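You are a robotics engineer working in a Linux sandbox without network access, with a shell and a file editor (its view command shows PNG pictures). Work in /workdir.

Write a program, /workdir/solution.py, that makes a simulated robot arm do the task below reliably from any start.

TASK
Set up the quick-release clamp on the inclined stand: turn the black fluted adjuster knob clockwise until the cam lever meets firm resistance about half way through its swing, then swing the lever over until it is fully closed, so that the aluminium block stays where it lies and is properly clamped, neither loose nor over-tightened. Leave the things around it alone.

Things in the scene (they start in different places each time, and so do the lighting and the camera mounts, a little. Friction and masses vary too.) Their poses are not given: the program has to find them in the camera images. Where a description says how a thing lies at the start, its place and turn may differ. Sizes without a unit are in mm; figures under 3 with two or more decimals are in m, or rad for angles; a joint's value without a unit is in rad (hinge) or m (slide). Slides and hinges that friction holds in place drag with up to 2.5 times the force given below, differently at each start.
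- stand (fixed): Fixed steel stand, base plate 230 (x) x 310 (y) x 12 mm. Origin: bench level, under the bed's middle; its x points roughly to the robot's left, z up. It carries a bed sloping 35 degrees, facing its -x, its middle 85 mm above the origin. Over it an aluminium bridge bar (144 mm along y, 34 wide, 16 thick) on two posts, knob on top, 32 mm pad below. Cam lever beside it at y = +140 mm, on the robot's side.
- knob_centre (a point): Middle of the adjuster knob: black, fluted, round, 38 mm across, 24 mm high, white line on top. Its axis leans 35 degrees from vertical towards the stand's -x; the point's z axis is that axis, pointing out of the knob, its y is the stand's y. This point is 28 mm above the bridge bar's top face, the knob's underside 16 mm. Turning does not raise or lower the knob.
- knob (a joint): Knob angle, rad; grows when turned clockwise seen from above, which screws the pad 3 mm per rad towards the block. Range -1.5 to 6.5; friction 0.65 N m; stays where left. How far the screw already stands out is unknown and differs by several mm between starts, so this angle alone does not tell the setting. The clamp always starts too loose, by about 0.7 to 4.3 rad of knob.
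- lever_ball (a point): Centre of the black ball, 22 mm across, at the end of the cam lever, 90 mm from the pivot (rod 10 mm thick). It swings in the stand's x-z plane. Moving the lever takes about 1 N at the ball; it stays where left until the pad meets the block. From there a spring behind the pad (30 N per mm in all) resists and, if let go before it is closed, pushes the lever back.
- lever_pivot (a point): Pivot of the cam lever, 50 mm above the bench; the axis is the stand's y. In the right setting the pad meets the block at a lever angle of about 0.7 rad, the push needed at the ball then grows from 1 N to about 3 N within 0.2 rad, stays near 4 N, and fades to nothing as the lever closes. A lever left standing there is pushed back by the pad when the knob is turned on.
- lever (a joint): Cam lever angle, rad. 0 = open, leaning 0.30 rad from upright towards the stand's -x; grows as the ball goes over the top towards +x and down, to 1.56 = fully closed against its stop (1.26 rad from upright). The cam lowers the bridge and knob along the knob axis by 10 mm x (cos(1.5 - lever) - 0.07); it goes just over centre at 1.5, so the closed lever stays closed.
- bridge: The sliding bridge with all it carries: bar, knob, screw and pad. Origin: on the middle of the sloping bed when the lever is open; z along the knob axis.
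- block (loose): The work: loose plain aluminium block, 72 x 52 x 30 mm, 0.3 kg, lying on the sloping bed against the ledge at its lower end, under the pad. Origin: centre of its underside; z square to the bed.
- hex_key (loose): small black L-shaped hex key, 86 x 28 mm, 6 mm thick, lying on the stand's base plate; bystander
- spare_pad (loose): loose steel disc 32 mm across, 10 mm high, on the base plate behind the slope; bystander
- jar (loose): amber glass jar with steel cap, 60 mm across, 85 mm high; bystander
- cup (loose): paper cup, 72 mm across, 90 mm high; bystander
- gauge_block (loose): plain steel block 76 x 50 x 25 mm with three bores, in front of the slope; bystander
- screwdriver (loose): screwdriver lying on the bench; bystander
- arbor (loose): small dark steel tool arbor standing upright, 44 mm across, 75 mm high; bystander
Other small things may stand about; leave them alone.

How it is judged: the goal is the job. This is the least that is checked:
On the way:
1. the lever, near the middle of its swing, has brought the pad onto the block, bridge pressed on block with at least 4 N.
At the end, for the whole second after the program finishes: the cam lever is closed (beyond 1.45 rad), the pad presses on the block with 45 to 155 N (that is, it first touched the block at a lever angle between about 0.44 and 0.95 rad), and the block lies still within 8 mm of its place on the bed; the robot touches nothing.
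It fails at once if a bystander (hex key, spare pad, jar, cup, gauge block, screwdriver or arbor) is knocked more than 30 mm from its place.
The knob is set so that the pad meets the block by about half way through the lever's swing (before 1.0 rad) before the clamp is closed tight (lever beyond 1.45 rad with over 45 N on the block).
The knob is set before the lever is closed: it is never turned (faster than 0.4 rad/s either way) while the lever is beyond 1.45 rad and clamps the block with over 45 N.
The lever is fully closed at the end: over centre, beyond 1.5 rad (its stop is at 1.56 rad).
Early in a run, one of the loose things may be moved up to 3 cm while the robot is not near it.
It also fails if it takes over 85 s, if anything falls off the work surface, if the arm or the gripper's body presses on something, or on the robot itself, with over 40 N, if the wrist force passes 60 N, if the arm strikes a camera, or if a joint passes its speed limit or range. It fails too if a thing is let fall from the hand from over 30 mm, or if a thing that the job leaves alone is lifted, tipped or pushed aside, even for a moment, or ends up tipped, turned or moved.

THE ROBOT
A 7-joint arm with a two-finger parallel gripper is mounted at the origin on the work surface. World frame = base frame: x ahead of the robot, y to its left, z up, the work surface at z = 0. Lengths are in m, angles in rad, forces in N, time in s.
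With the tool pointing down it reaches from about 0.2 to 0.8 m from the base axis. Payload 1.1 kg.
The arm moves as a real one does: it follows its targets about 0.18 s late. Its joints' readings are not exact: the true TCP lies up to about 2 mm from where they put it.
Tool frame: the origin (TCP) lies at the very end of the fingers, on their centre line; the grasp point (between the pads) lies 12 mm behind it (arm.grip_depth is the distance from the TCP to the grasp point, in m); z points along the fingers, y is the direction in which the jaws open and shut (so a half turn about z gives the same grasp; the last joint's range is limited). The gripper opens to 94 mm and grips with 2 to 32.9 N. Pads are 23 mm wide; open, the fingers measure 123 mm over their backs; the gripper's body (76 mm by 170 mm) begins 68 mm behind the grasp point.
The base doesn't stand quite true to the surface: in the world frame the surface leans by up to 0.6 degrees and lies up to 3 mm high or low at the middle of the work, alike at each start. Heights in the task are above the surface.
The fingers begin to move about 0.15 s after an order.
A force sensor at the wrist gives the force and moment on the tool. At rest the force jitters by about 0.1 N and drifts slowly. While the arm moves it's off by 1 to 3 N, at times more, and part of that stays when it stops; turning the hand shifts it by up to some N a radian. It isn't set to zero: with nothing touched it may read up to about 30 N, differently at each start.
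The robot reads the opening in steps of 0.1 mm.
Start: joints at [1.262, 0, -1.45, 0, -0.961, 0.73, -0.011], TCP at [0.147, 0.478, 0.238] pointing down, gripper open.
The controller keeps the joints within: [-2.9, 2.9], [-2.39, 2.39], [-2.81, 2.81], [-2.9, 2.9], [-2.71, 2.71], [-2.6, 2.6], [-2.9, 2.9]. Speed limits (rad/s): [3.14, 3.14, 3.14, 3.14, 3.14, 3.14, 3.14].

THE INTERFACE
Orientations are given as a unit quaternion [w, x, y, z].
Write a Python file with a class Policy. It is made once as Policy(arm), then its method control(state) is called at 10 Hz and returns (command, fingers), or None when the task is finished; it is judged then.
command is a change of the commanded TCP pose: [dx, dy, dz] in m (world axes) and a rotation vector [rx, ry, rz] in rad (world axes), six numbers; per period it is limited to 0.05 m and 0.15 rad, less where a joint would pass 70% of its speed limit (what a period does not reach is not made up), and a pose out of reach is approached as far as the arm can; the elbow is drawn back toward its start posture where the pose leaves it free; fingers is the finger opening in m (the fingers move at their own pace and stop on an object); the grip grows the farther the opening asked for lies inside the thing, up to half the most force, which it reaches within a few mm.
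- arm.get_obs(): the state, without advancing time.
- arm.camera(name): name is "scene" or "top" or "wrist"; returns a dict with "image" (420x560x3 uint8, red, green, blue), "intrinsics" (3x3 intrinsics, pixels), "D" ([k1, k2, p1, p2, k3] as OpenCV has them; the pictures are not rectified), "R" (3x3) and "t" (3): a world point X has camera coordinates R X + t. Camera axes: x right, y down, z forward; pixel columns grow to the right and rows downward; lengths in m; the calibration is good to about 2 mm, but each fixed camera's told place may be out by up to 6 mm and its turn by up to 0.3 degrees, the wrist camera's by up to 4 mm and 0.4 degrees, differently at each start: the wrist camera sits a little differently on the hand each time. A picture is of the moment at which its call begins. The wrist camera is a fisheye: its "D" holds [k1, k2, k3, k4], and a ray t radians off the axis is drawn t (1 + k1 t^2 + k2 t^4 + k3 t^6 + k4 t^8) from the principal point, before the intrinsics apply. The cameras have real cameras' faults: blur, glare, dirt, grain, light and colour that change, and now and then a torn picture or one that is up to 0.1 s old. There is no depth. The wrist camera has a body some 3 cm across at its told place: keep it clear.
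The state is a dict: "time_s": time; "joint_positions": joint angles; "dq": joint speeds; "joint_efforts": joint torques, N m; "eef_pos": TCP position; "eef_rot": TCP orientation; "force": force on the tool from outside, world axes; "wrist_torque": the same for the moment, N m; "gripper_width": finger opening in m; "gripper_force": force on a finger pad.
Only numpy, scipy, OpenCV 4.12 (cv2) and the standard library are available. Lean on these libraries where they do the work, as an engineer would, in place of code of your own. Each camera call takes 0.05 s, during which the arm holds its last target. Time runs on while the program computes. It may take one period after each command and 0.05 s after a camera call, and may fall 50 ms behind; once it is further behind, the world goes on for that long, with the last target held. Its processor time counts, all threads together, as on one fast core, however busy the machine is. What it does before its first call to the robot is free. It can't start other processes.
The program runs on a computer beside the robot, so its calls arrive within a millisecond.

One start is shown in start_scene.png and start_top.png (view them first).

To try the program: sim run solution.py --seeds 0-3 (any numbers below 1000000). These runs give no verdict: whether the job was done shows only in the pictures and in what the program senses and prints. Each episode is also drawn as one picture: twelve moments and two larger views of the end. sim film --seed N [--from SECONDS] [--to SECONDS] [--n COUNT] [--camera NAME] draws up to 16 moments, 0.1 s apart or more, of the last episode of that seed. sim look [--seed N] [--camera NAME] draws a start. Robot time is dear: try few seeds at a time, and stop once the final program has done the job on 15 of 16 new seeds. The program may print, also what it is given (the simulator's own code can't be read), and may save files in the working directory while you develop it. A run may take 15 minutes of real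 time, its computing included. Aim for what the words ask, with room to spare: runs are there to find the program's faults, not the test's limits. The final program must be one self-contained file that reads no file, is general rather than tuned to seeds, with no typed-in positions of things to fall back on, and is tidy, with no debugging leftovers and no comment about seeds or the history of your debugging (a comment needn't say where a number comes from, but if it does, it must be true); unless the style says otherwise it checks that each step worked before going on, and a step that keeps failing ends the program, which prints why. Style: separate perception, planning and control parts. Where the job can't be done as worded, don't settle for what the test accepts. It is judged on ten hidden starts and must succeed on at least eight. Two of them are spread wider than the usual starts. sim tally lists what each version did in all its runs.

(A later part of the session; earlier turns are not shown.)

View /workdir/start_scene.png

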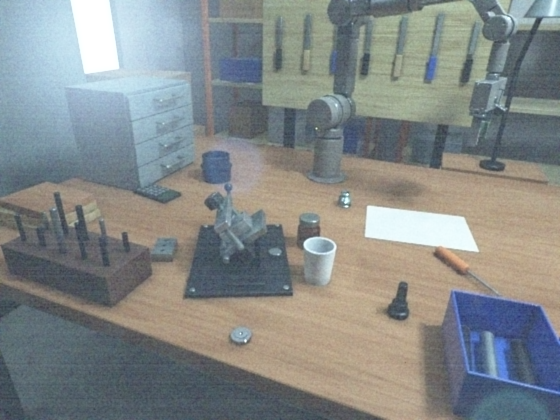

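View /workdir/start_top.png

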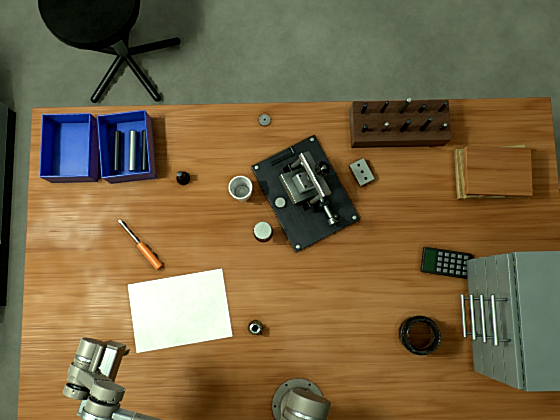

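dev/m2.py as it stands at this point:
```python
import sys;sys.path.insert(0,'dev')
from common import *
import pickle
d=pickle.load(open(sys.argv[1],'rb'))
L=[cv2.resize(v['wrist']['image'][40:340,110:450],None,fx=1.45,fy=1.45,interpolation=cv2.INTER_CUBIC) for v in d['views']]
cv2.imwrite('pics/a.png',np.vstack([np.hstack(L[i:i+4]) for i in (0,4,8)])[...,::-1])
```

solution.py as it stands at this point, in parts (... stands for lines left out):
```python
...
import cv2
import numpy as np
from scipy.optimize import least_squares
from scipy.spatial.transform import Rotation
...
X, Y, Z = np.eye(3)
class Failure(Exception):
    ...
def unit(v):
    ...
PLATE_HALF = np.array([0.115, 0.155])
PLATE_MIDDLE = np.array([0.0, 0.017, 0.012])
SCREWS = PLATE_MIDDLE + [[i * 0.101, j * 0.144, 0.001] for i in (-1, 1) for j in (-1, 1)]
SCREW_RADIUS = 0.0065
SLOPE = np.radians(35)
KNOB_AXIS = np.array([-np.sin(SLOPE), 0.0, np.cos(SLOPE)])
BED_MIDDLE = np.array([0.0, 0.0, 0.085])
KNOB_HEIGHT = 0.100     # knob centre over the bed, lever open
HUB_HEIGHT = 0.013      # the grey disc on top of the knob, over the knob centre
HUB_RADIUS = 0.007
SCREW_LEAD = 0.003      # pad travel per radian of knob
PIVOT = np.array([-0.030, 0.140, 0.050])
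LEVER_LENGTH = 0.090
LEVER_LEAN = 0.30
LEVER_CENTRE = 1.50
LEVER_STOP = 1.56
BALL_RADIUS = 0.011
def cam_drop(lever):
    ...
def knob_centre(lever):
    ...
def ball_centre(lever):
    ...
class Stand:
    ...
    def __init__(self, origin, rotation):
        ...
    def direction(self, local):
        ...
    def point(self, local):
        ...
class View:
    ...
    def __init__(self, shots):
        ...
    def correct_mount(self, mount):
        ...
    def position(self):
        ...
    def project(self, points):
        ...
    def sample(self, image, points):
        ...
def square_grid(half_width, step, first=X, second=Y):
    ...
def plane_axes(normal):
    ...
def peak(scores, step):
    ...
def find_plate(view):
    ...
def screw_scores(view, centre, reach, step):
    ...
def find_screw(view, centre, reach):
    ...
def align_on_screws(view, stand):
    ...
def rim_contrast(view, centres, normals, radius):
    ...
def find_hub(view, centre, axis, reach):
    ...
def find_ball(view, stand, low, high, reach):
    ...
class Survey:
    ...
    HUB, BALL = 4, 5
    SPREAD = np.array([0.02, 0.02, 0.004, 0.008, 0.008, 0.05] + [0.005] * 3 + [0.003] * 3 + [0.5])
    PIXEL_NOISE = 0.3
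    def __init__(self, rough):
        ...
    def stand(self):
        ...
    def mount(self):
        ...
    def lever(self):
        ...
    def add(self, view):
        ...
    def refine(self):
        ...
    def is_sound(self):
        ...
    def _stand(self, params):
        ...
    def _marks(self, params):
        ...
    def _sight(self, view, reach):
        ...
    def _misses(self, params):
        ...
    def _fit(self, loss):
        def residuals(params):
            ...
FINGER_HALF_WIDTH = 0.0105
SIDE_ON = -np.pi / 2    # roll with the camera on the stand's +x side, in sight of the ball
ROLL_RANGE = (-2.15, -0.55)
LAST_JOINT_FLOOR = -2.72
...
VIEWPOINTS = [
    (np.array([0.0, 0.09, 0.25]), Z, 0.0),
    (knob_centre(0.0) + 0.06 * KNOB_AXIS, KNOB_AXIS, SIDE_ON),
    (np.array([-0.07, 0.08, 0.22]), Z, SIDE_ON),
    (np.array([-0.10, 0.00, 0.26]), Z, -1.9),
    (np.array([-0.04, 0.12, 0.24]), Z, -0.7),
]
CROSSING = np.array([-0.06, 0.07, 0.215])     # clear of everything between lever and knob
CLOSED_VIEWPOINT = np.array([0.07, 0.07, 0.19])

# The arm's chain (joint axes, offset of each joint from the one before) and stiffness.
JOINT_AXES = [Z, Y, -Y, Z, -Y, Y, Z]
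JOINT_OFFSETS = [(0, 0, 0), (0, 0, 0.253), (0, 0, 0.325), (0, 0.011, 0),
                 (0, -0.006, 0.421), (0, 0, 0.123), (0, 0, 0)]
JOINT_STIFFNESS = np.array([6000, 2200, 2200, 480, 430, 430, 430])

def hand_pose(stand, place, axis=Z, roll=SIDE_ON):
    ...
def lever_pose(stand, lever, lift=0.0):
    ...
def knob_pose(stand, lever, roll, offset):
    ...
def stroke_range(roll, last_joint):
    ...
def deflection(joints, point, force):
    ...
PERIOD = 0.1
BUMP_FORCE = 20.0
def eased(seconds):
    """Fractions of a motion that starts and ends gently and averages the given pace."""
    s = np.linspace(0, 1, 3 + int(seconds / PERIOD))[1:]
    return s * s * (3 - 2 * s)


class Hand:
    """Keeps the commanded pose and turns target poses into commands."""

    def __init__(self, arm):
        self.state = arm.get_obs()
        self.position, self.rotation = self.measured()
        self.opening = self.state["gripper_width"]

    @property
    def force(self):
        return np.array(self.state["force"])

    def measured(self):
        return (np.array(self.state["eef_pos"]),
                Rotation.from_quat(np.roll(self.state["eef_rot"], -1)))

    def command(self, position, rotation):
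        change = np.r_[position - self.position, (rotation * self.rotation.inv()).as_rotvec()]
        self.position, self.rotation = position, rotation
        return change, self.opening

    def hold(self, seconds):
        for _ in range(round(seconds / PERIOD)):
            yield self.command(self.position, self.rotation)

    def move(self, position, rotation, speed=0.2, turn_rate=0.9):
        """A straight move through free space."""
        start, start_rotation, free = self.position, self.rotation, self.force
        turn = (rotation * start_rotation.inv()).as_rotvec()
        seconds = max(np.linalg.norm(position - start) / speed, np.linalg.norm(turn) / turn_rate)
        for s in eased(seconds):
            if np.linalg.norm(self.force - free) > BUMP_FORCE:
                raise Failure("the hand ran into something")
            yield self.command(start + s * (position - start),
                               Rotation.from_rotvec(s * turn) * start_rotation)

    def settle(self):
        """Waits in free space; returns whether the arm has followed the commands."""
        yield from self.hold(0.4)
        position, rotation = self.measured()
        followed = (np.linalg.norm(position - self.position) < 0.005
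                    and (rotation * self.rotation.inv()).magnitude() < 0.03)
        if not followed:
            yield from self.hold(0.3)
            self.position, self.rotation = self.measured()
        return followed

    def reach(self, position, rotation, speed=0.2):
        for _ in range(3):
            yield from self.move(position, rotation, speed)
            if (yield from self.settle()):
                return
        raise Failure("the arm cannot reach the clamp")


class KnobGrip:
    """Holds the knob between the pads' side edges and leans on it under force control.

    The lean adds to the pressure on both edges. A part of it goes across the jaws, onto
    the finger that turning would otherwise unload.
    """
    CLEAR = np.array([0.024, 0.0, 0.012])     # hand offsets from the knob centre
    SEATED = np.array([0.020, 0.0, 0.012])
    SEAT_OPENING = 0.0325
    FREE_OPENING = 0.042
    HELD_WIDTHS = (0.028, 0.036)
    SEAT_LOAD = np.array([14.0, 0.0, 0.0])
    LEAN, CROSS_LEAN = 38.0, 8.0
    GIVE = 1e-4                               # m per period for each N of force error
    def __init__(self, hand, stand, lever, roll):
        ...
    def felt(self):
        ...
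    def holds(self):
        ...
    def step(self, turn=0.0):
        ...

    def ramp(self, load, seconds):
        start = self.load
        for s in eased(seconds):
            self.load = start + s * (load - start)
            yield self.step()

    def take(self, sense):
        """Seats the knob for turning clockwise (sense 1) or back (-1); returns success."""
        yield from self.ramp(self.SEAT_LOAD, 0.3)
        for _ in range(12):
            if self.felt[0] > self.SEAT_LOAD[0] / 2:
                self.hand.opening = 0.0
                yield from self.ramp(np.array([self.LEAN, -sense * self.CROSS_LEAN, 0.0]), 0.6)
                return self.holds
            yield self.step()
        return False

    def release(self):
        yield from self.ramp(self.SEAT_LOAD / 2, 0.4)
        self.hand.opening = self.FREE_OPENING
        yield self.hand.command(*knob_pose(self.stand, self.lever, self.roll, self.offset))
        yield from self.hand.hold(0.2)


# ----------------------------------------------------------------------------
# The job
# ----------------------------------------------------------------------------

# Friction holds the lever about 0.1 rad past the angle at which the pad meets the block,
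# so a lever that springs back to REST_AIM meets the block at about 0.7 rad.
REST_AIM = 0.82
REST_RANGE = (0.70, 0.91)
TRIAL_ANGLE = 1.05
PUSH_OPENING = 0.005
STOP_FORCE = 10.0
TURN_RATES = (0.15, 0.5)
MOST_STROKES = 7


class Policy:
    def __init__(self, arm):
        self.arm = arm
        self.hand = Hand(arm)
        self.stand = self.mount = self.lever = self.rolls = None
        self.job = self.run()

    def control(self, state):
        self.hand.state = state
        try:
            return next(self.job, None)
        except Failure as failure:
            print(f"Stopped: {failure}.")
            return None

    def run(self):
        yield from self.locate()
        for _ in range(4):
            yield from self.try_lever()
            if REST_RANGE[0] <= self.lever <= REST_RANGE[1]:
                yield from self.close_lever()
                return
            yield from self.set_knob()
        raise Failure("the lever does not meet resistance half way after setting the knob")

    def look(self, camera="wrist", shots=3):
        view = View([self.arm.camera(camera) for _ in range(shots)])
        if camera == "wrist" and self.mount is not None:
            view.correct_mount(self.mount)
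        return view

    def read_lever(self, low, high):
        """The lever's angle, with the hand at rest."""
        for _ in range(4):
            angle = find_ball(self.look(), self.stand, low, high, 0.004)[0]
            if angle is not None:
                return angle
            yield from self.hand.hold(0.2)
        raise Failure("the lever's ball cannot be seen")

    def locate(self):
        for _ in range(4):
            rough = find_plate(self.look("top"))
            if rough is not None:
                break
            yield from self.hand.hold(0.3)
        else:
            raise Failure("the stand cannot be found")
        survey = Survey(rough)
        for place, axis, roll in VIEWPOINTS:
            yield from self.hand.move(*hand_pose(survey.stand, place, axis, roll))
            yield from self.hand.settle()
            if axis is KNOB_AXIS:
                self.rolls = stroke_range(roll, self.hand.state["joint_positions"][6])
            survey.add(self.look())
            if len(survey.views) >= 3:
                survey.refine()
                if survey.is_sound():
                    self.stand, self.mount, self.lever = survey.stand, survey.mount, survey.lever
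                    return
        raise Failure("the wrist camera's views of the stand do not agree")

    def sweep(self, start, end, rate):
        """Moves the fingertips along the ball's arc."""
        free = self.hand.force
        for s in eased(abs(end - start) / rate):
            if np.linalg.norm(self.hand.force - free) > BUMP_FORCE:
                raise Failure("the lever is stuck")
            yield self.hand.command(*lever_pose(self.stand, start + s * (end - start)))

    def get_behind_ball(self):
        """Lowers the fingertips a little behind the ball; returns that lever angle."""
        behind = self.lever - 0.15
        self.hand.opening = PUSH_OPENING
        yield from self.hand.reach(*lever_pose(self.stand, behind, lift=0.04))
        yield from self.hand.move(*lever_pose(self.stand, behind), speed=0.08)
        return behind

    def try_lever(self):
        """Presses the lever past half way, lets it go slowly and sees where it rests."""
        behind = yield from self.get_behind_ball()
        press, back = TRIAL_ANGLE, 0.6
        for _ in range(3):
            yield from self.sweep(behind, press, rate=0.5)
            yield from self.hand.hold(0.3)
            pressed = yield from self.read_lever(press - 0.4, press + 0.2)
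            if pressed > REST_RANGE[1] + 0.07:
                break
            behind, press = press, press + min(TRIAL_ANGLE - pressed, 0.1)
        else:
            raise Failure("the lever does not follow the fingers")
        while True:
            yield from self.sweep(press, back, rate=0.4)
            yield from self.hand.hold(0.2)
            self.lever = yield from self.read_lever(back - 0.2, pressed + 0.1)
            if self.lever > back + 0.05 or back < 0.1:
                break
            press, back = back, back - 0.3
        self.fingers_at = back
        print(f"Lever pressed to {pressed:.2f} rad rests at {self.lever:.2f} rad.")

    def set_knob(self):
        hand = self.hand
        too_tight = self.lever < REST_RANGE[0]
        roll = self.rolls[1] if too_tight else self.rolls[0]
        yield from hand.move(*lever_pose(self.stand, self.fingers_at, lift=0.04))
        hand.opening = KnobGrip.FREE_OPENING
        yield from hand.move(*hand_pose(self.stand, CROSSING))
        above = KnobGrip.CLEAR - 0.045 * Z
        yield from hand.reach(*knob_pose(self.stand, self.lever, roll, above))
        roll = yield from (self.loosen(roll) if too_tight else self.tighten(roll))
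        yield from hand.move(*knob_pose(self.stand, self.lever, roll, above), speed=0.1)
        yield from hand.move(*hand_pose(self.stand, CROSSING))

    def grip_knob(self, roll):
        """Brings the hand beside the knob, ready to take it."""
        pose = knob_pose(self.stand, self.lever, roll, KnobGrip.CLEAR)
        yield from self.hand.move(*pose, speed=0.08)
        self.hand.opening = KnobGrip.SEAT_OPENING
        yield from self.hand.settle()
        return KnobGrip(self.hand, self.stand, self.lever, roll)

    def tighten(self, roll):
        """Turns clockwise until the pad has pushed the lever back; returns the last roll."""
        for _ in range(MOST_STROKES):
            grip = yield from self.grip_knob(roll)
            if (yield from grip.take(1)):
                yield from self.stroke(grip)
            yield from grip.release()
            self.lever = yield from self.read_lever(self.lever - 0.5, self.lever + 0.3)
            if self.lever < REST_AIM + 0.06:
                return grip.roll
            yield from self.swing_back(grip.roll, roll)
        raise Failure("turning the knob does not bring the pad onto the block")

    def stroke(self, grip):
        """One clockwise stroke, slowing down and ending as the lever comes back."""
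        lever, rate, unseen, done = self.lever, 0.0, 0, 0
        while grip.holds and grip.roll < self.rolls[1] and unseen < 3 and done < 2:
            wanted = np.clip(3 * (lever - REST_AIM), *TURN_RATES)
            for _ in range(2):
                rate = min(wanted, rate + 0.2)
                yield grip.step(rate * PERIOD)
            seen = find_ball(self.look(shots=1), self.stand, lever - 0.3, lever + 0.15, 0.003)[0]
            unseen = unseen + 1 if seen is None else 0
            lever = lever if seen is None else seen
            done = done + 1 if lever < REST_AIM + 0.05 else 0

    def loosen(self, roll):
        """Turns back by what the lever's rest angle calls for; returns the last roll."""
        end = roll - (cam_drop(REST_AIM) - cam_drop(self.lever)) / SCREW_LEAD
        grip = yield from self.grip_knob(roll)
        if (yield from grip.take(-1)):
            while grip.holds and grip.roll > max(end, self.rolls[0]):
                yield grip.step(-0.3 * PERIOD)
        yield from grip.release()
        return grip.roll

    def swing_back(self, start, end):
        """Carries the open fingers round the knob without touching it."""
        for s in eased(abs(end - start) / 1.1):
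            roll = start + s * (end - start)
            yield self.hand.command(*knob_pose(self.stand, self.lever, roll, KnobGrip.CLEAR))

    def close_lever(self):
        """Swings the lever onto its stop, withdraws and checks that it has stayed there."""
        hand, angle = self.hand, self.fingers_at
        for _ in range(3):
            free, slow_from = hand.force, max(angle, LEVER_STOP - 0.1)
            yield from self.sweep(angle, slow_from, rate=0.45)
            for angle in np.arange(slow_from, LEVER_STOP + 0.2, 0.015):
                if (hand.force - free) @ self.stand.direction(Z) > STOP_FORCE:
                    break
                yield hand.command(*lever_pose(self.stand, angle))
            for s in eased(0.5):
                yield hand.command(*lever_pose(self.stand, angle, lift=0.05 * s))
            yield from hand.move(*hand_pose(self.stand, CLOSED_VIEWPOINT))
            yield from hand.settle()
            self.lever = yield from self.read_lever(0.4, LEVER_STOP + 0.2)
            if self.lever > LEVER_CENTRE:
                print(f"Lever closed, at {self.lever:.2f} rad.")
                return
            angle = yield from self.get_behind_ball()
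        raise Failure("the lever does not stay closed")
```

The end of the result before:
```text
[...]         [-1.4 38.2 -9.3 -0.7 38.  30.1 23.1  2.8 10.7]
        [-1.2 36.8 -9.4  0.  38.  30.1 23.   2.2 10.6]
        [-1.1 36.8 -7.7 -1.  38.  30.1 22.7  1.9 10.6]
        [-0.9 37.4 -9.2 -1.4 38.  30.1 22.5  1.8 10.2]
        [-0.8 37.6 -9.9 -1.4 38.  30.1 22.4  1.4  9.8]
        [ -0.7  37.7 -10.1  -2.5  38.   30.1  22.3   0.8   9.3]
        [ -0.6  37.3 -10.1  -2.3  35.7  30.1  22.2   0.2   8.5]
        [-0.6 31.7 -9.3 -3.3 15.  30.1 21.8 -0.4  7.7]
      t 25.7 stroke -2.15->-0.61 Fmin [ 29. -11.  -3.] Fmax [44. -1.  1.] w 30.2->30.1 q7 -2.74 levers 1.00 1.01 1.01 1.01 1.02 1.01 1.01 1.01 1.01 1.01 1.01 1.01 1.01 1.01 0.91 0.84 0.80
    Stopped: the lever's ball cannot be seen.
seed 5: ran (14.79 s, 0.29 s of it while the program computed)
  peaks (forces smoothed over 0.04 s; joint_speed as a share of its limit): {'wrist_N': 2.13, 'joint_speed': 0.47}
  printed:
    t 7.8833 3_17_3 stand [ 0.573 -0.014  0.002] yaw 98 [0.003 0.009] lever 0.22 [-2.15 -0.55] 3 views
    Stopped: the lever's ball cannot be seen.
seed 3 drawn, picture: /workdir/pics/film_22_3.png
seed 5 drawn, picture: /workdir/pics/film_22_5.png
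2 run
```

```bash
cd /workdir; cat > dev/m6.py <<'E'
import sys;sys.path.insert(0,'.')
from solution import *
import pickle
L=[]
for f,idx in zip(sys.argv[1::2],sys.argv[2::2]):
  d=pickle.load(open(f'data/r_{f}.pkl','rb'));V=d['views'];st=Stand(d['origin'],Rotation.from_quat(d['rot']))
  print(f,[(i,round(v['time'],1)) for i,v in enumerate(V) if v['shots']>1])
  for i in eval(idx):
    v=View([V[i]]);v.correct_mount(d['mount']);im=cv2.resize(V[i]['image'][140:300,180:360],None,fx=2.7,fy=2.7,interpolation=cv2.INTER_CUBIC)
    g=max(1,110/np.median(im));im=np.clip(im*g,0,255).astype(np.uint8)
    for k,p in enumerate(v.project(st.point(ball_centre(np.arange(0,1.61,.2))))):cv2.circle(im,tuple(((p-[180,140]+.5)*2.7).astype(int).tolist()),1,(255,0,0) if k!=5 else (0,255,0),-1)
    a=find_ball(v,st,0,1.7,.004)[0]
    cv2.putText(im,f"{V[i]['time']:.1f}s {a and round(a,2)}",(5,20),0,.7,(255,255,0),2);L.append(im)
while len(L)%4:L.append(L[0]*0)
cv2.imwrite('pics/a.png',np.vstack([np.hstack(L[i:i+4]) for i in range(0,len(L),4)])[...,::-1])
E
python3 dev/m6.py 7_0_1 "[5,6,7,-8,-7,-6,-5,-1]" 3_17_3 "[1,2,3,-1]"
```

View /workdir/pics/a.png

```text
7_0_1 [(0, 0.0), (1, 3.8), (2, 6.4), (3, 7.7), (4, 8.9), (5, 14.1), (6, 15.7), (24, 25.7), (25, 30.9), (26, 32.5), (27, 32.9), (28, 33.2), (29, 33.6)]
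3_17_3 [(0, 0.0), (1, 4.0), (2, 6.5), (3, 7.9), (4, 12.1), (5, 12.4), (6, 12.8), (7, 13.1)]
```

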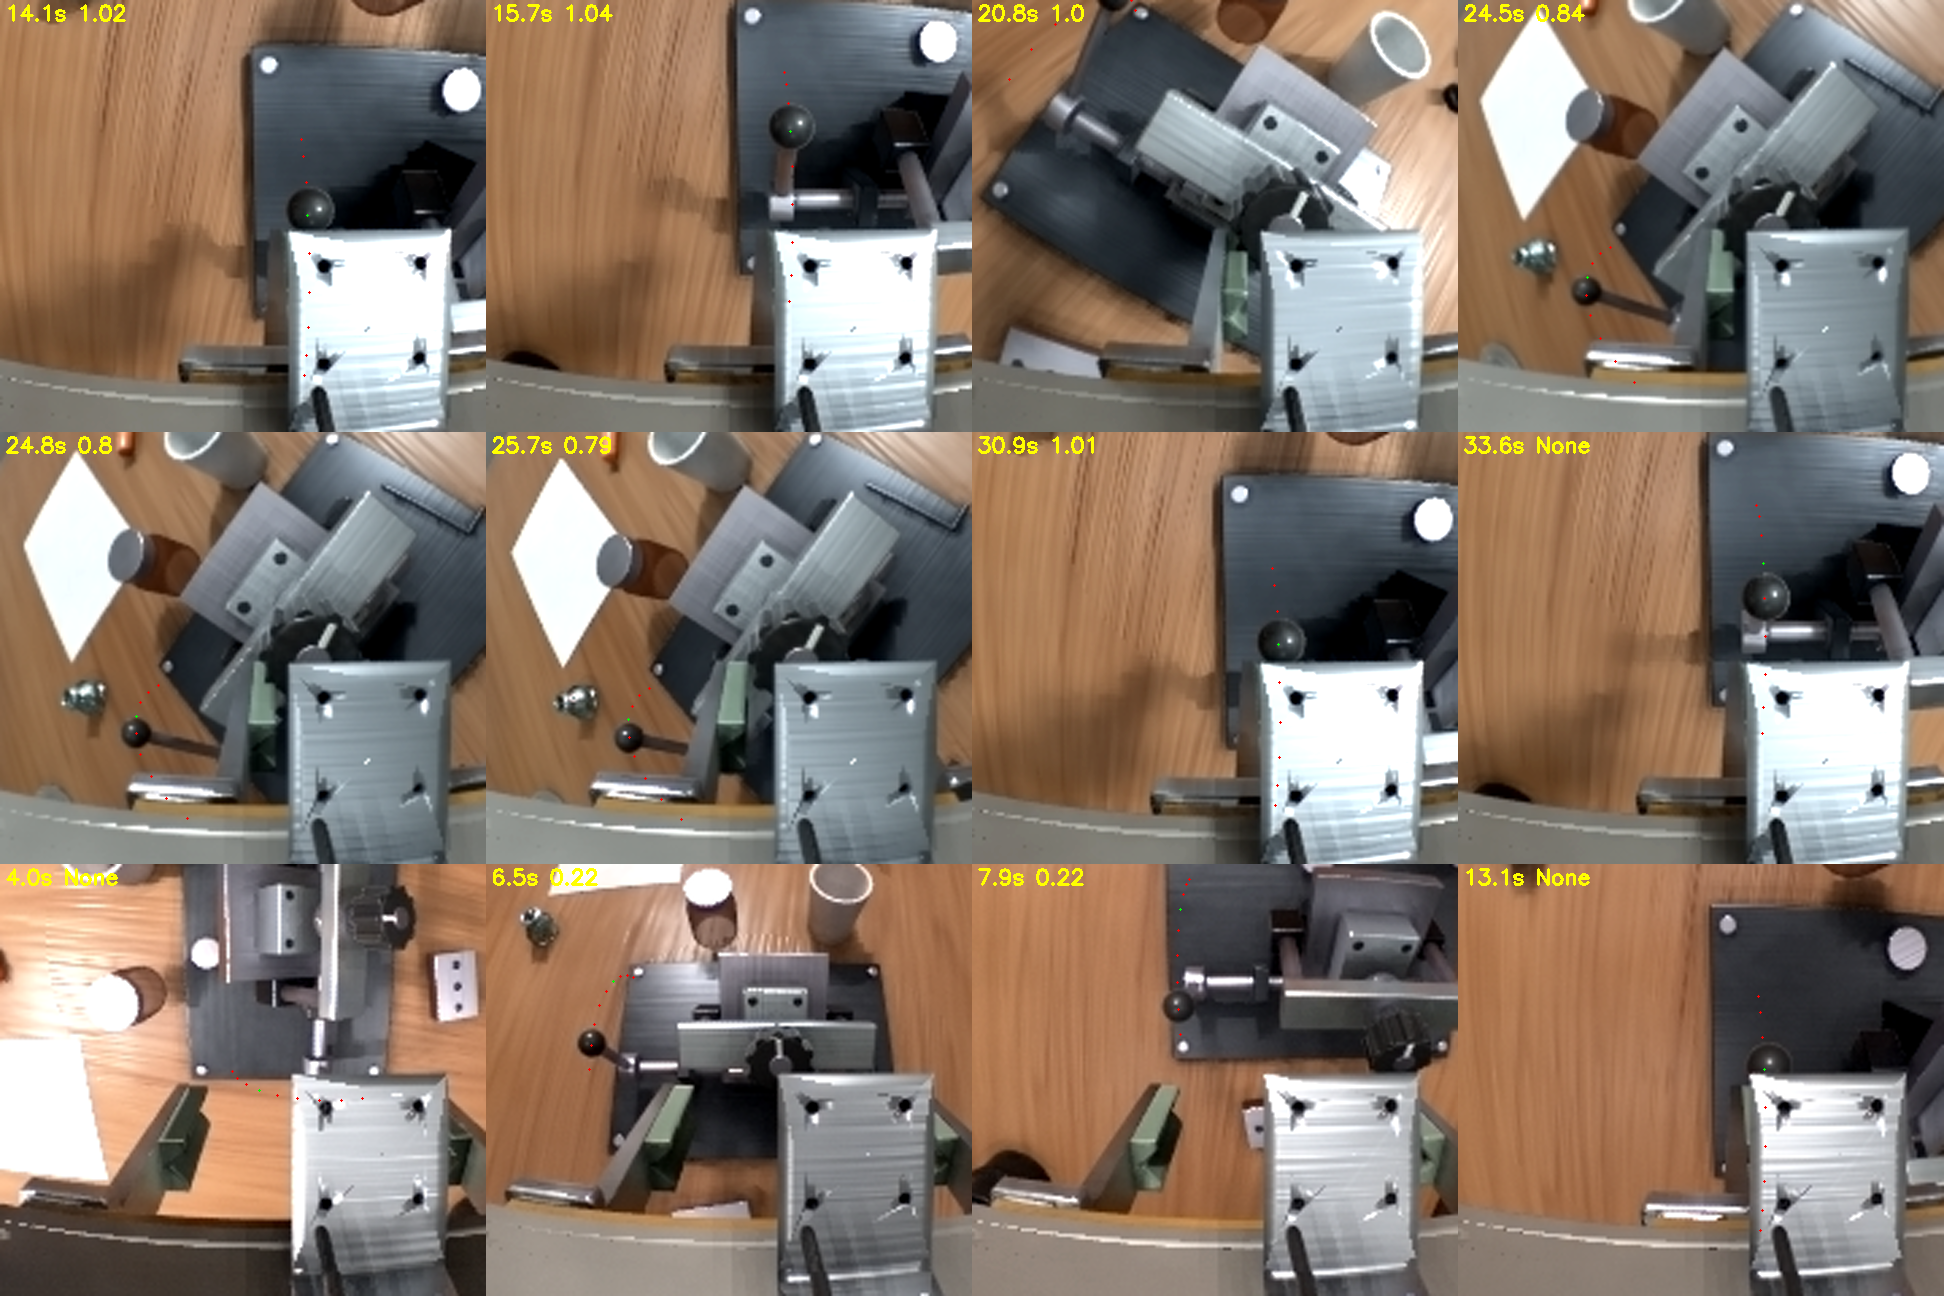

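```bash
cd /workdir; python3 - <<'E'
s=open('solution.py').read()
def rep(a,b):
    global s
    assert s.count(a)==1,a
    s=s.replace(a,b)
rep('''CROSSING = np.array([-0.06, 0.07, 0.215])     # clear of everything between lever and knob
CLOSED_VIEWPOINT = np.array([0.07, 0.07, 0.19])
''','''# Places from which the black ball has the bench behind it, not the black plate: with the
# lever about half way, and with it closed. Both clear the knob and the bridge.
OVER_KNOB = np.array([-0.04, -0.02, 0.22])
OVER_BED = np.array([0.05, -0.09, 0.20])
SIDESTEPS = np.array([[0, 0, 0], [0.03, -0.03, 0], [-0.03, -0.03, 0]])
''')
rep('''    SEAT_OPENING = 0.0325
''','''    SEAT_OPENING = 0.0328
''')
rep('''    SEAT_LOAD = np.array([14.0, 0.0, 0.0])
    LEAN, CROSS_LEAN = 38.0, 8.0
''','''    SEAT_LOAD = np.array([18.0, 0.0, 0.0])
    CROSS_LEAN = 8.0
''')
rep('''    def take(self, sense):''','''    def take(self, sense, lean):''')
rep('''        yield from self.ramp(self.SEAT_LOAD, 0.3)
        for _ in range(12):
            if self.felt[0] > self.SEAT_LOAD[0] / 2:
''','''        yield from self.ramp(self.SEAT_LOAD, 0.2)
        for _ in range(15):
            along, across, _ = self.felt
            if along > 0.7 * self.SEAT_LOAD[0] and abs(across) < 0.3 * along:
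''')
rep("np.array([self.LEAN, -sense * self.CROSS_LEAN, 0.0]), 0.6)","np.array([lean, -sense * self.CROSS_LEAN, 0.0]), 0.5)")
rep("self.ramp(self.SEAT_LOAD / 2, 0.4)","self.ramp(self.SEAT_LOAD / 3, 0.3)")
a=s.index("# Friction holds the lever about");
s=s[:a]+'''# Friction holds the lever about 0.1 rad past the angle at which the pad meets the block,
# so a lever that springs back to REST_AIM meets the block at about 0.7 rad.
REST_AIM = 0.82
REST_RANGE = (0.68, 0.91)
GAUGE_ANGLE = 1.05      # the lever is pressed this far
GAUGE_RANGE = (0.96, 1.25)
PUSH_OPENING = 0.005
STOP_FORCE = 10.0
LEANS = (38.0, 42.0, 45.0)      # on the knob: the next one after each slip
TURN_RATES = (0.15, 0.65)
MOST_STROKES = 7


class Policy:
    def __init__(self, arm):
        self.arm = arm
        self.hand = Hand(arm)
        self.stand = self.mount = self.lever = self.rolls = None
        self.slips = 0
        self.job = self.run()

    def control(self, state):
        self.hand.state = state
        try:
            return next(self.job, None)
        except Failure as failure:
            print(f"Stopped: {failure}.")
            return None

    def run(self):
        yield from self.locate()
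        yield from self.place_lever()
        for _ in range(3):
            yield from self.set_knob()
            yield from self.press_lever(GAUGE_ANGLE, back_to=self.lever - 0.15)
            print(f"The lever springs back to {self.lever:.2f} rad.")
            if REST_RANGE[0] <= self.lever <= REST_RANGE[1]:
                yield from self.close_lever()
                return
        raise Failure("the lever does not meet resistance half way after setting the knob")

    def look(self, camera="wrist", shots=3):
        view = View([self.arm.camera(camera) for _ in range(shots)])
        if camera == "wrist" and self.mount is not None:
            view.correct_mount(self.mount)
        return view

    def locate(self):
        for _ in range(4):
            rough = find_plate(self.look("top"))
            if rough is not None:
                break
            yield from self.hand.hold(0.3)
        else:
            raise Failure("the stand cannot be found")
        survey = Survey(rough)
        for place, axis, roll in VIEWPOINTS:
            yield from self.hand.move(*hand_pose(survey.stand, place, axis, roll))
            yield from self.hand.settle()
            if axis is KNOB_AXIS:
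                self.rolls = stroke_range(roll, self.hand.state["joint_positions"][6])
            survey.add(self.look())
            if len(survey.views) >= 3:
                survey.refine()
                if survey.is_sound():
                    self.stand, self.mount, self.lever = survey.stand, survey.mount, survey.lever
                    return
        raise Failure("the wrist camera's views of the stand do not agree")

    # The lever

    def read_lever(self, place):
        """Looks at the lever from a place on the stand, or failing that from beside it."""
        for sidestep in SIDESTEPS:
            yield from self.hand.move(*hand_pose(self.stand, place + sidestep))
            yield from self.hand.settle()
            angle = find_ball(self.look(), self.stand, -0.1, LEVER_STOP + 0.15, 0.004)[0]
            if angle is not None:
                self.lever = angle
                return
        raise Failure("the lever's ball cannot be seen")

    def get_behind_ball(self):
        """Lowers the fingertips a little behind the ball; returns that lever angle."""
        behind = self.lever - 0.15
        self.hand.opening = PUSH_OPENING
        yield from self.hand.reach(*lever_pose(self.stand, behind, lift=0.045))
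        yield from self.hand.move(*lever_pose(self.stand, behind), speed=0.1)
        return behind

    def sweep(self, start, end, rate):
        """Moves the fingertips along the ball's arc."""
        free = self.hand.force
        for s in eased(abs(end - start) / rate):
            if np.linalg.norm(self.hand.force - free) > BUMP_FORCE:
                raise Failure("the lever is stuck")
            yield self.hand.command(*lever_pose(self.stand, start + s * (end - start)))

    def lift_off(self, angle):
        for s in eased(0.3):
            yield self.hand.command(*lever_pose(self.stand, angle, lift=0.05 * s))

    def press_lever(self, angle, back_to):
        """Presses the lever to an angle, lets it go slowly and sees where it rests."""
        behind = yield from self.get_behind_ball()
        yield from self.sweep(behind, angle, rate=0.6)
        yield from self.sweep(angle, back_to, rate=0.4)
        yield from self.lift_off(back_to)
        yield from self.read_lever(OVER_KNOB)

    def place_lever(self):
        """Leaves the lever of the loose clamp standing past half way."""
        for angle in GAUGE_ANGLE + np.array([0.0, 0.06, 0.12]):
            yield from self.press_lever(angle, back_to=angle - 0.1)
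            if GAUGE_RANGE[0] <= self.lever <= GAUGE_RANGE[1]:
                return
        raise Failure("the lever cannot be left standing past half way")

    def close_lever(self):
        """Swings the lever onto its stop, withdraws and checks that it has stayed there."""
        hand, up = self.hand, self.stand.direction(Z)
        for _ in range(3):
            behind = yield from self.get_behind_ball()
            free, nearly = hand.force, max(behind, LEVER_STOP - 0.08)
            yield from self.sweep(behind, nearly, rate=0.5)
            for angle in np.arange(nearly, LEVER_STOP + 0.2, 0.015):
                if angle > LEVER_STOP and (hand.force - free) @ up > STOP_FORCE:
                    break
                yield hand.command(*lever_pose(self.stand, angle))
            yield from self.lift_off(angle)
            yield from hand.move(*hand_pose(self.stand, np.r_[OVER_BED[0], PIVOT[1], OVER_BED[2]]))
            yield from self.read_lever(OVER_BED)
            if self.lever > LEVER_CENTRE:
                print(f"The lever is closed, at {self.lever:.2f} rad.")
                return
            yield from hand.move(*hand_pose(self.stand, np.r_[OVER_BED[0], PIVOT[1], OVER_BED[2]]))
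        raise Failure("the lever does not stay closed")

    # The knob

    def set_knob(self):
        hand = self.hand
        too_tight = self.lever < REST_RANGE[0]
        roll = self.rolls[1] if too_tight else self.rolls[0]
        hand.opening = KnobGrip.FREE_OPENING
        above = KnobGrip.CLEAR - 0.045 * Z
        yield from hand.reach(*knob_pose(self.stand, self.lever, roll, above))
        roll = yield from (self.loosen(roll) if too_tight else self.tighten(roll))
        yield from hand.move(*knob_pose(self.stand, self.lever, roll, above), speed=0.12)
        yield from hand.move(*hand_pose(self.stand, OVER_KNOB))

    def turn_knob(self, roll, sense, stroke):
        """Takes the knob, runs stroke(grip) and lets go; returns the roll reached."""
        pose = knob_pose(self.stand, self.lever, roll, KnobGrip.CLEAR)
        yield from self.hand.move(*pose, speed=0.1)
        self.hand.opening = KnobGrip.SEAT_OPENING
        yield from self.hand.settle()
        grip = KnobGrip(self.hand, self.stand, self.lever, roll)
        taken = yield from grip.take(sense, LEANS[min(self.slips, len(LEANS) - 1)])
        if taken:
            yield from stroke(grip)
            self.slips += not grip.holds
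        yield from grip.release()
        return grip.roll

    def tighten(self, start):
        """Turns clockwise until the pad has pushed the lever back; returns the last roll."""
        for _ in range(MOST_STROKES):
            roll = yield from self.turn_knob(start, 1, self.tightening_stroke)
            self.track_lever(shots=3)
            if self.lever < REST_AIM + 0.06:
                return roll
            for s in eased((roll - start) / 0.95):
                yield self.hand.command(*knob_pose(self.stand, self.lever,
                                                   roll + s * (start - roll), KnobGrip.CLEAR))
        raise Failure("turning the knob does not bring the pad onto the block")

    def track_lever(self, shots):
        """Updates the lever's angle from beside the knob; returns whether it was seen."""
        low, high = self.lever - 0.35, self.lever + 0.2
        angle = find_ball(self.look(shots=shots), self.stand, low, high, 0.003)[0]
        if angle is not None:
            self.lever = angle
        return angle is not None

    def tightening_stroke(self, grip):
        """Slows down as the lever comes back; ends there, or if the lever is lost from sight."""
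        rate, unseen, arrived = 0.0, 0, 0
        while grip.holds and grip.roll < self.rolls[1] and unseen < 3 and arrived < 2:
            wanted = 0.0 if arrived else np.clip(3.5 * (self.lever - REST_AIM), *TURN_RATES)
            for _ in range(2):
                rate = min(wanted, rate + 0.2)
                yield grip.step(rate * PERIOD)
            unseen = 0 if self.track_lever(shots=1) else unseen + 1
            arrived = arrived + 1 if self.lever < REST_AIM + 0.05 else 0

    def loosen(self, start):
        """Turns back by what the lever's rest angle calls for; returns the last roll."""
        end = start - (cam_drop(REST_AIM) - cam_drop(self.lever)) / SCREW_LEAD

        def stroke(grip):
            while grip.holds and grip.roll > max(end, self.rolls[0]):
                yield grip.step(-0.3 * PERIOD)

        return (yield from self.turn_knob(start, -1, stroke))
'''
open('solution.py','w').write(s)
E
sed -i 's/VERB=True/VERB=False/' dev/wrap.py; sed -i 's/\[:48\]/[15:65]/' dev/wrap.py
cat solution.py dev/wrap.py > dev/run.py; sim run dev/run.py --seeds 0,3,5,6
```

```text
seed 0: ran (37.88 s, 0.48 s of it while the program computed)
  peaks (forces smoothed over 0.04 s; joint_speed as a share of its limit): {'wrist_N': 46.81, 'joint_speed': 0.53}
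  printed:
    t 7.7167 7_15_24 stand [0.564 0.012 0.002] yaw 87 [0.003 0.008] lever 0.13 [-2.15 -0.55] 3 views
      t 21.2 stroke -2.15->-1.07 Fmin [ 26. -11.  -7.] Fmax [47. -1.  2.] w 32.2->32.2 q7 -2.58 levers 0.98 0.98 0.98 0.98 0.97 0.97 0.97 0.97 0.97 0.88 0.81 0.78
    The lever springs back to 0.78 rad.
    t 28.6667 closing
    The lever is closed, at 1.53 rad.
      |F| 0 0 0 0 0 1 0 0 0 0 0 1 4 5 6 6 6 6 6 3 4 3 3 2 2 2 2 2 2 1 1 1 7 12 16 15 0 0 0 1 1 1 1 1 1 1 1 1 1 1 Fy 2.4
seed 3: ran (40.87 s, 0.52 s of it while the program computed)
  peaks (forces smoothed over 0.04 s; joint_speed as a share of its limit): {'wrist_N': 44.47, 'joint_speed': 0.46}
  printed:
    t 9.1417 7_0_1 stand [0.56  0.015 0.003] yaw 103 [0.002 0.007] lever 0.05 [-2.15 -0.55] 4 views
      t 23.9 stroke -2.15->-0.60 Fmin [ 28. -12.  -3.] Fmax [44. -2.  1.] w 32.2->32.1 q7 -2.74 levers 0.99 1.00 1.00 1.00 1.00 1.00 1.00 1.00 1.00 1.00 1.00 0.98 0.85 0.79
    The lever springs back to 0.79 rad.
    t 31.7667 closing
    The lever is closed, at 1.54 rad.
      |F| 1 0 0 1 1 0 0 0 1 0 0 3 5 5 6 5 6 5 3 4 2 2 2 2 2 2 1 1 1 1 1 1 7 12 15 15 2 1 1 0 1 0 1 1 0 1 1 0 1 1 Fy 3.6
seed 5: ran (51.93 s, 0.68 s of it while the program computed)
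  peaks (forces smoothed over 0.04 s; joint_speed as a share of its limit): {'wrist_N': 47.07, 'joint_speed': 0.47}
  printed:
    t 8.125 3_17_3 stand [ 0.573 -0.014  0.002] yaw 98 [0.003 0.01 ] lever 0.22 [-2.15 -0.55] 3 views
      t 21.9 stroke -2.15->-0.54 Fmin [ 27. -12.  -6.] Fmax [47.  0.  1.] w 32.2->32.1 q7 -2.70 levers 1.03 1.03 1.03 1.02 1.02 1.02 1.01 1.06 1.01 1.01 1.01 1.01 1.01
      t 29.6 stroke -2.15->-0.54 Fmin [ 30. -13.  -4.] Fmax [42.  1.  1.] w 32.2->32.1 q7 -2.70 levers 1.01 1.04 1.04 1.03 1.02 1.02 1.01 1.01 1.01 1.01 1.01 1.01 1.01 1.01
      t 35.3 stroke -2.15->-1.74 Fmin [30. -8. -5.] Fmax [42.  1.  0.] w 32.2->32.1 q7 -2.70 levers 1.02 1.04 1.03 0.96 0.84 0.79
    The lever springs back to 0.77 rad.
    t 42.775 closing
    The lever is closed, at 1.54 rad.
      |F| 0 1 0 1 0 1 0 0 0 0 0 0 4 5 5 5 4 5 4 4 2 2 2 1 1 1 1 0 1 0 0 1 8 14 16 16 2 0 1 1 0 1 0 1 1 0 1 1 1 2 Fy 5.0
seed 6: ran (43.39 s, 0.19 s of it while the program computed)
  peaks (forces smoothed over 0.04 s; joint_speed as a share of its limit): {'wrist_N': 44.44, 'joint_speed': 0.4}
  printed:
    t 8.075 8_19_2 stand [ 0.535 -0.065  0.004] yaw 120 [0.008 0.008] lever 0.16 [-1.883 -0.55 ] 3 views
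      t 21.2 stroke -1.88->-0.49 Fmin [ 29. -12.  -5.] Fmax [43. -1.  1.] w 32.1->32.1 q7 -2.75 levers 0.99 0.99 0.99 0.99 0.99 0.99 0.99 1.00 1.00 0.99 1.00 1.00
      t 26.7 stroke -1.88->-1.54 Fmin [ 30. -10.  -2.] Fmax [44.  1. -1.] w 31.9->31.9 q7 -2.75 levers 1.01 1.00 0.99 0.88 0.81 0.78
    The lever springs back to 0.78 rad.
    t 34.0917 closing
    The lever is closed, at 1.54 rad.
      |F| 0 0 0 1 0 1 0 0 0 0 1 1 3 4 4 4 5 4 4 4 3 2 2 1 1 1 1 1 1 1 1 1 1 1 7 12 14 0 1 1 1 1 0 1 1 0 1 0 1 1 Fy 5.3
seed 0 drawn, picture: /workdir/pics/film_26_0.png
seed 3 drawn, picture: /workdir/pics/film_26_3.png
seed 5 drawn, picture: /workdir/pics/film_26_5.png
seed 6 drawn, picture: /workdir/pics/film_26_6.png
4 run
```

View /workdir/pics/film_26_5.png

```bash
cd /workdir; sim film --seed 5 --from 43.5 --to 50 --n 12 --camera scene; python3 dev/m6.py 3_17_3 "[4,-3,-2,-1]" 7_0_1 "[1,2,3,-1]" 7_15_24 "[4,-3,-2,-1]"
```

View /workdir/pics/a.png

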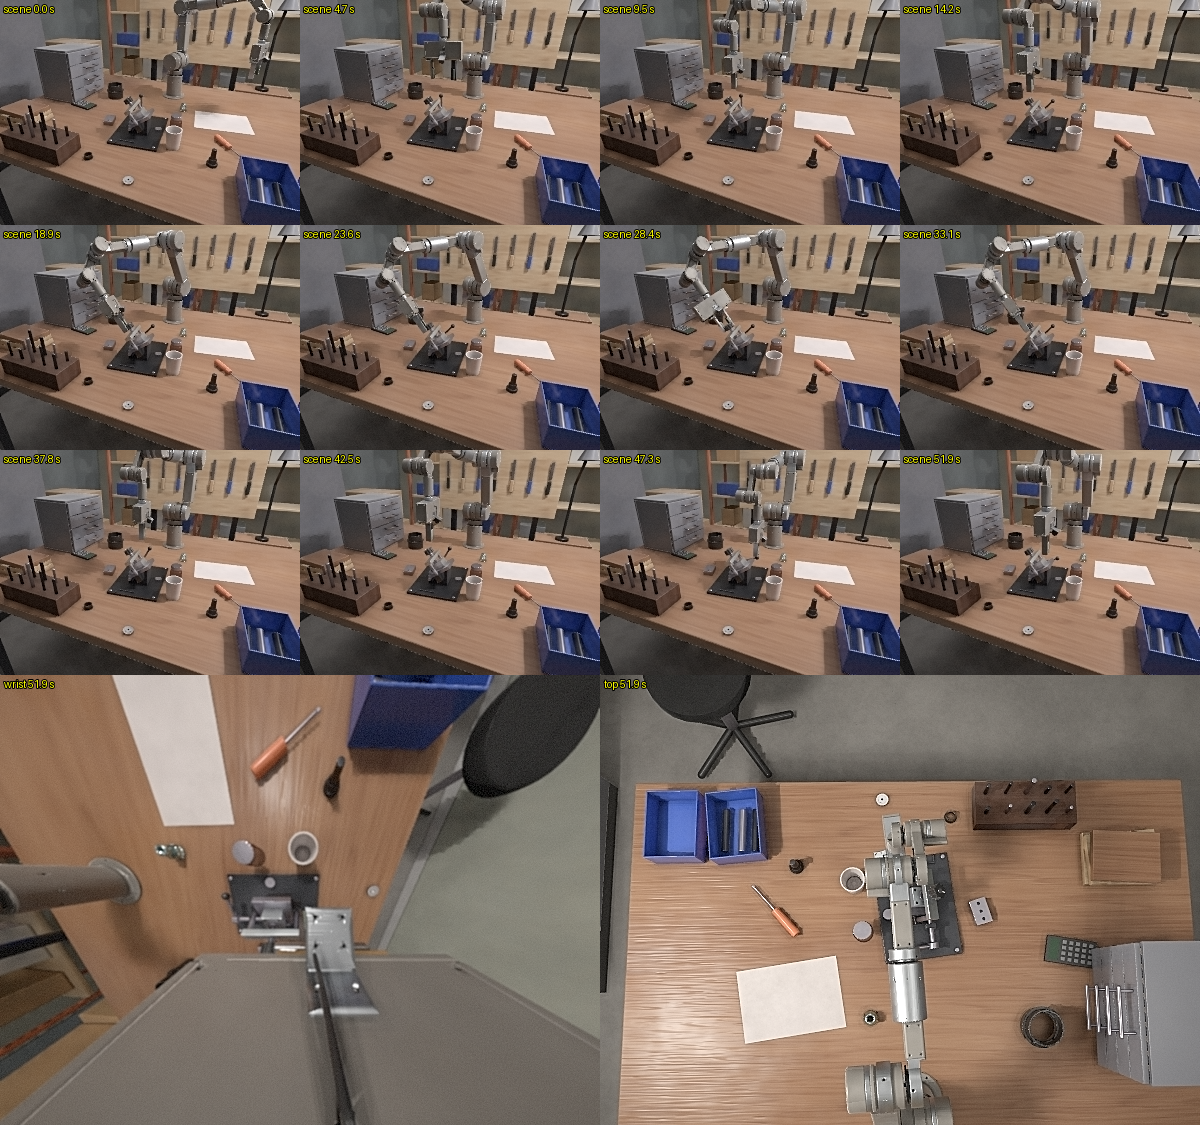

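```text
picture: /workdir/pics/part_1_5.png
3_17_3 [(0, 0.0), (1, 4.0), (2, 6.7), (3, 8.1), (4, 13.9), (18, 21.9), (32, 29.6), (38, 35.3), (39, 42.8), (40, 50.4)]
7_0_1 [(0, 0.0), (1, 3.7), (2, 6.3), (3, 7.8), (4, 9.1), (5, 15.7), (20, 23.9), (21, 31.8), (22, 39.4)]
7_15_24 [(0, 0.0), (1, 3.7), (2, 6.3), (3, 7.7), (4, 13.6), (17, 21.2), (18, 28.7), (19, 36.3)]
```

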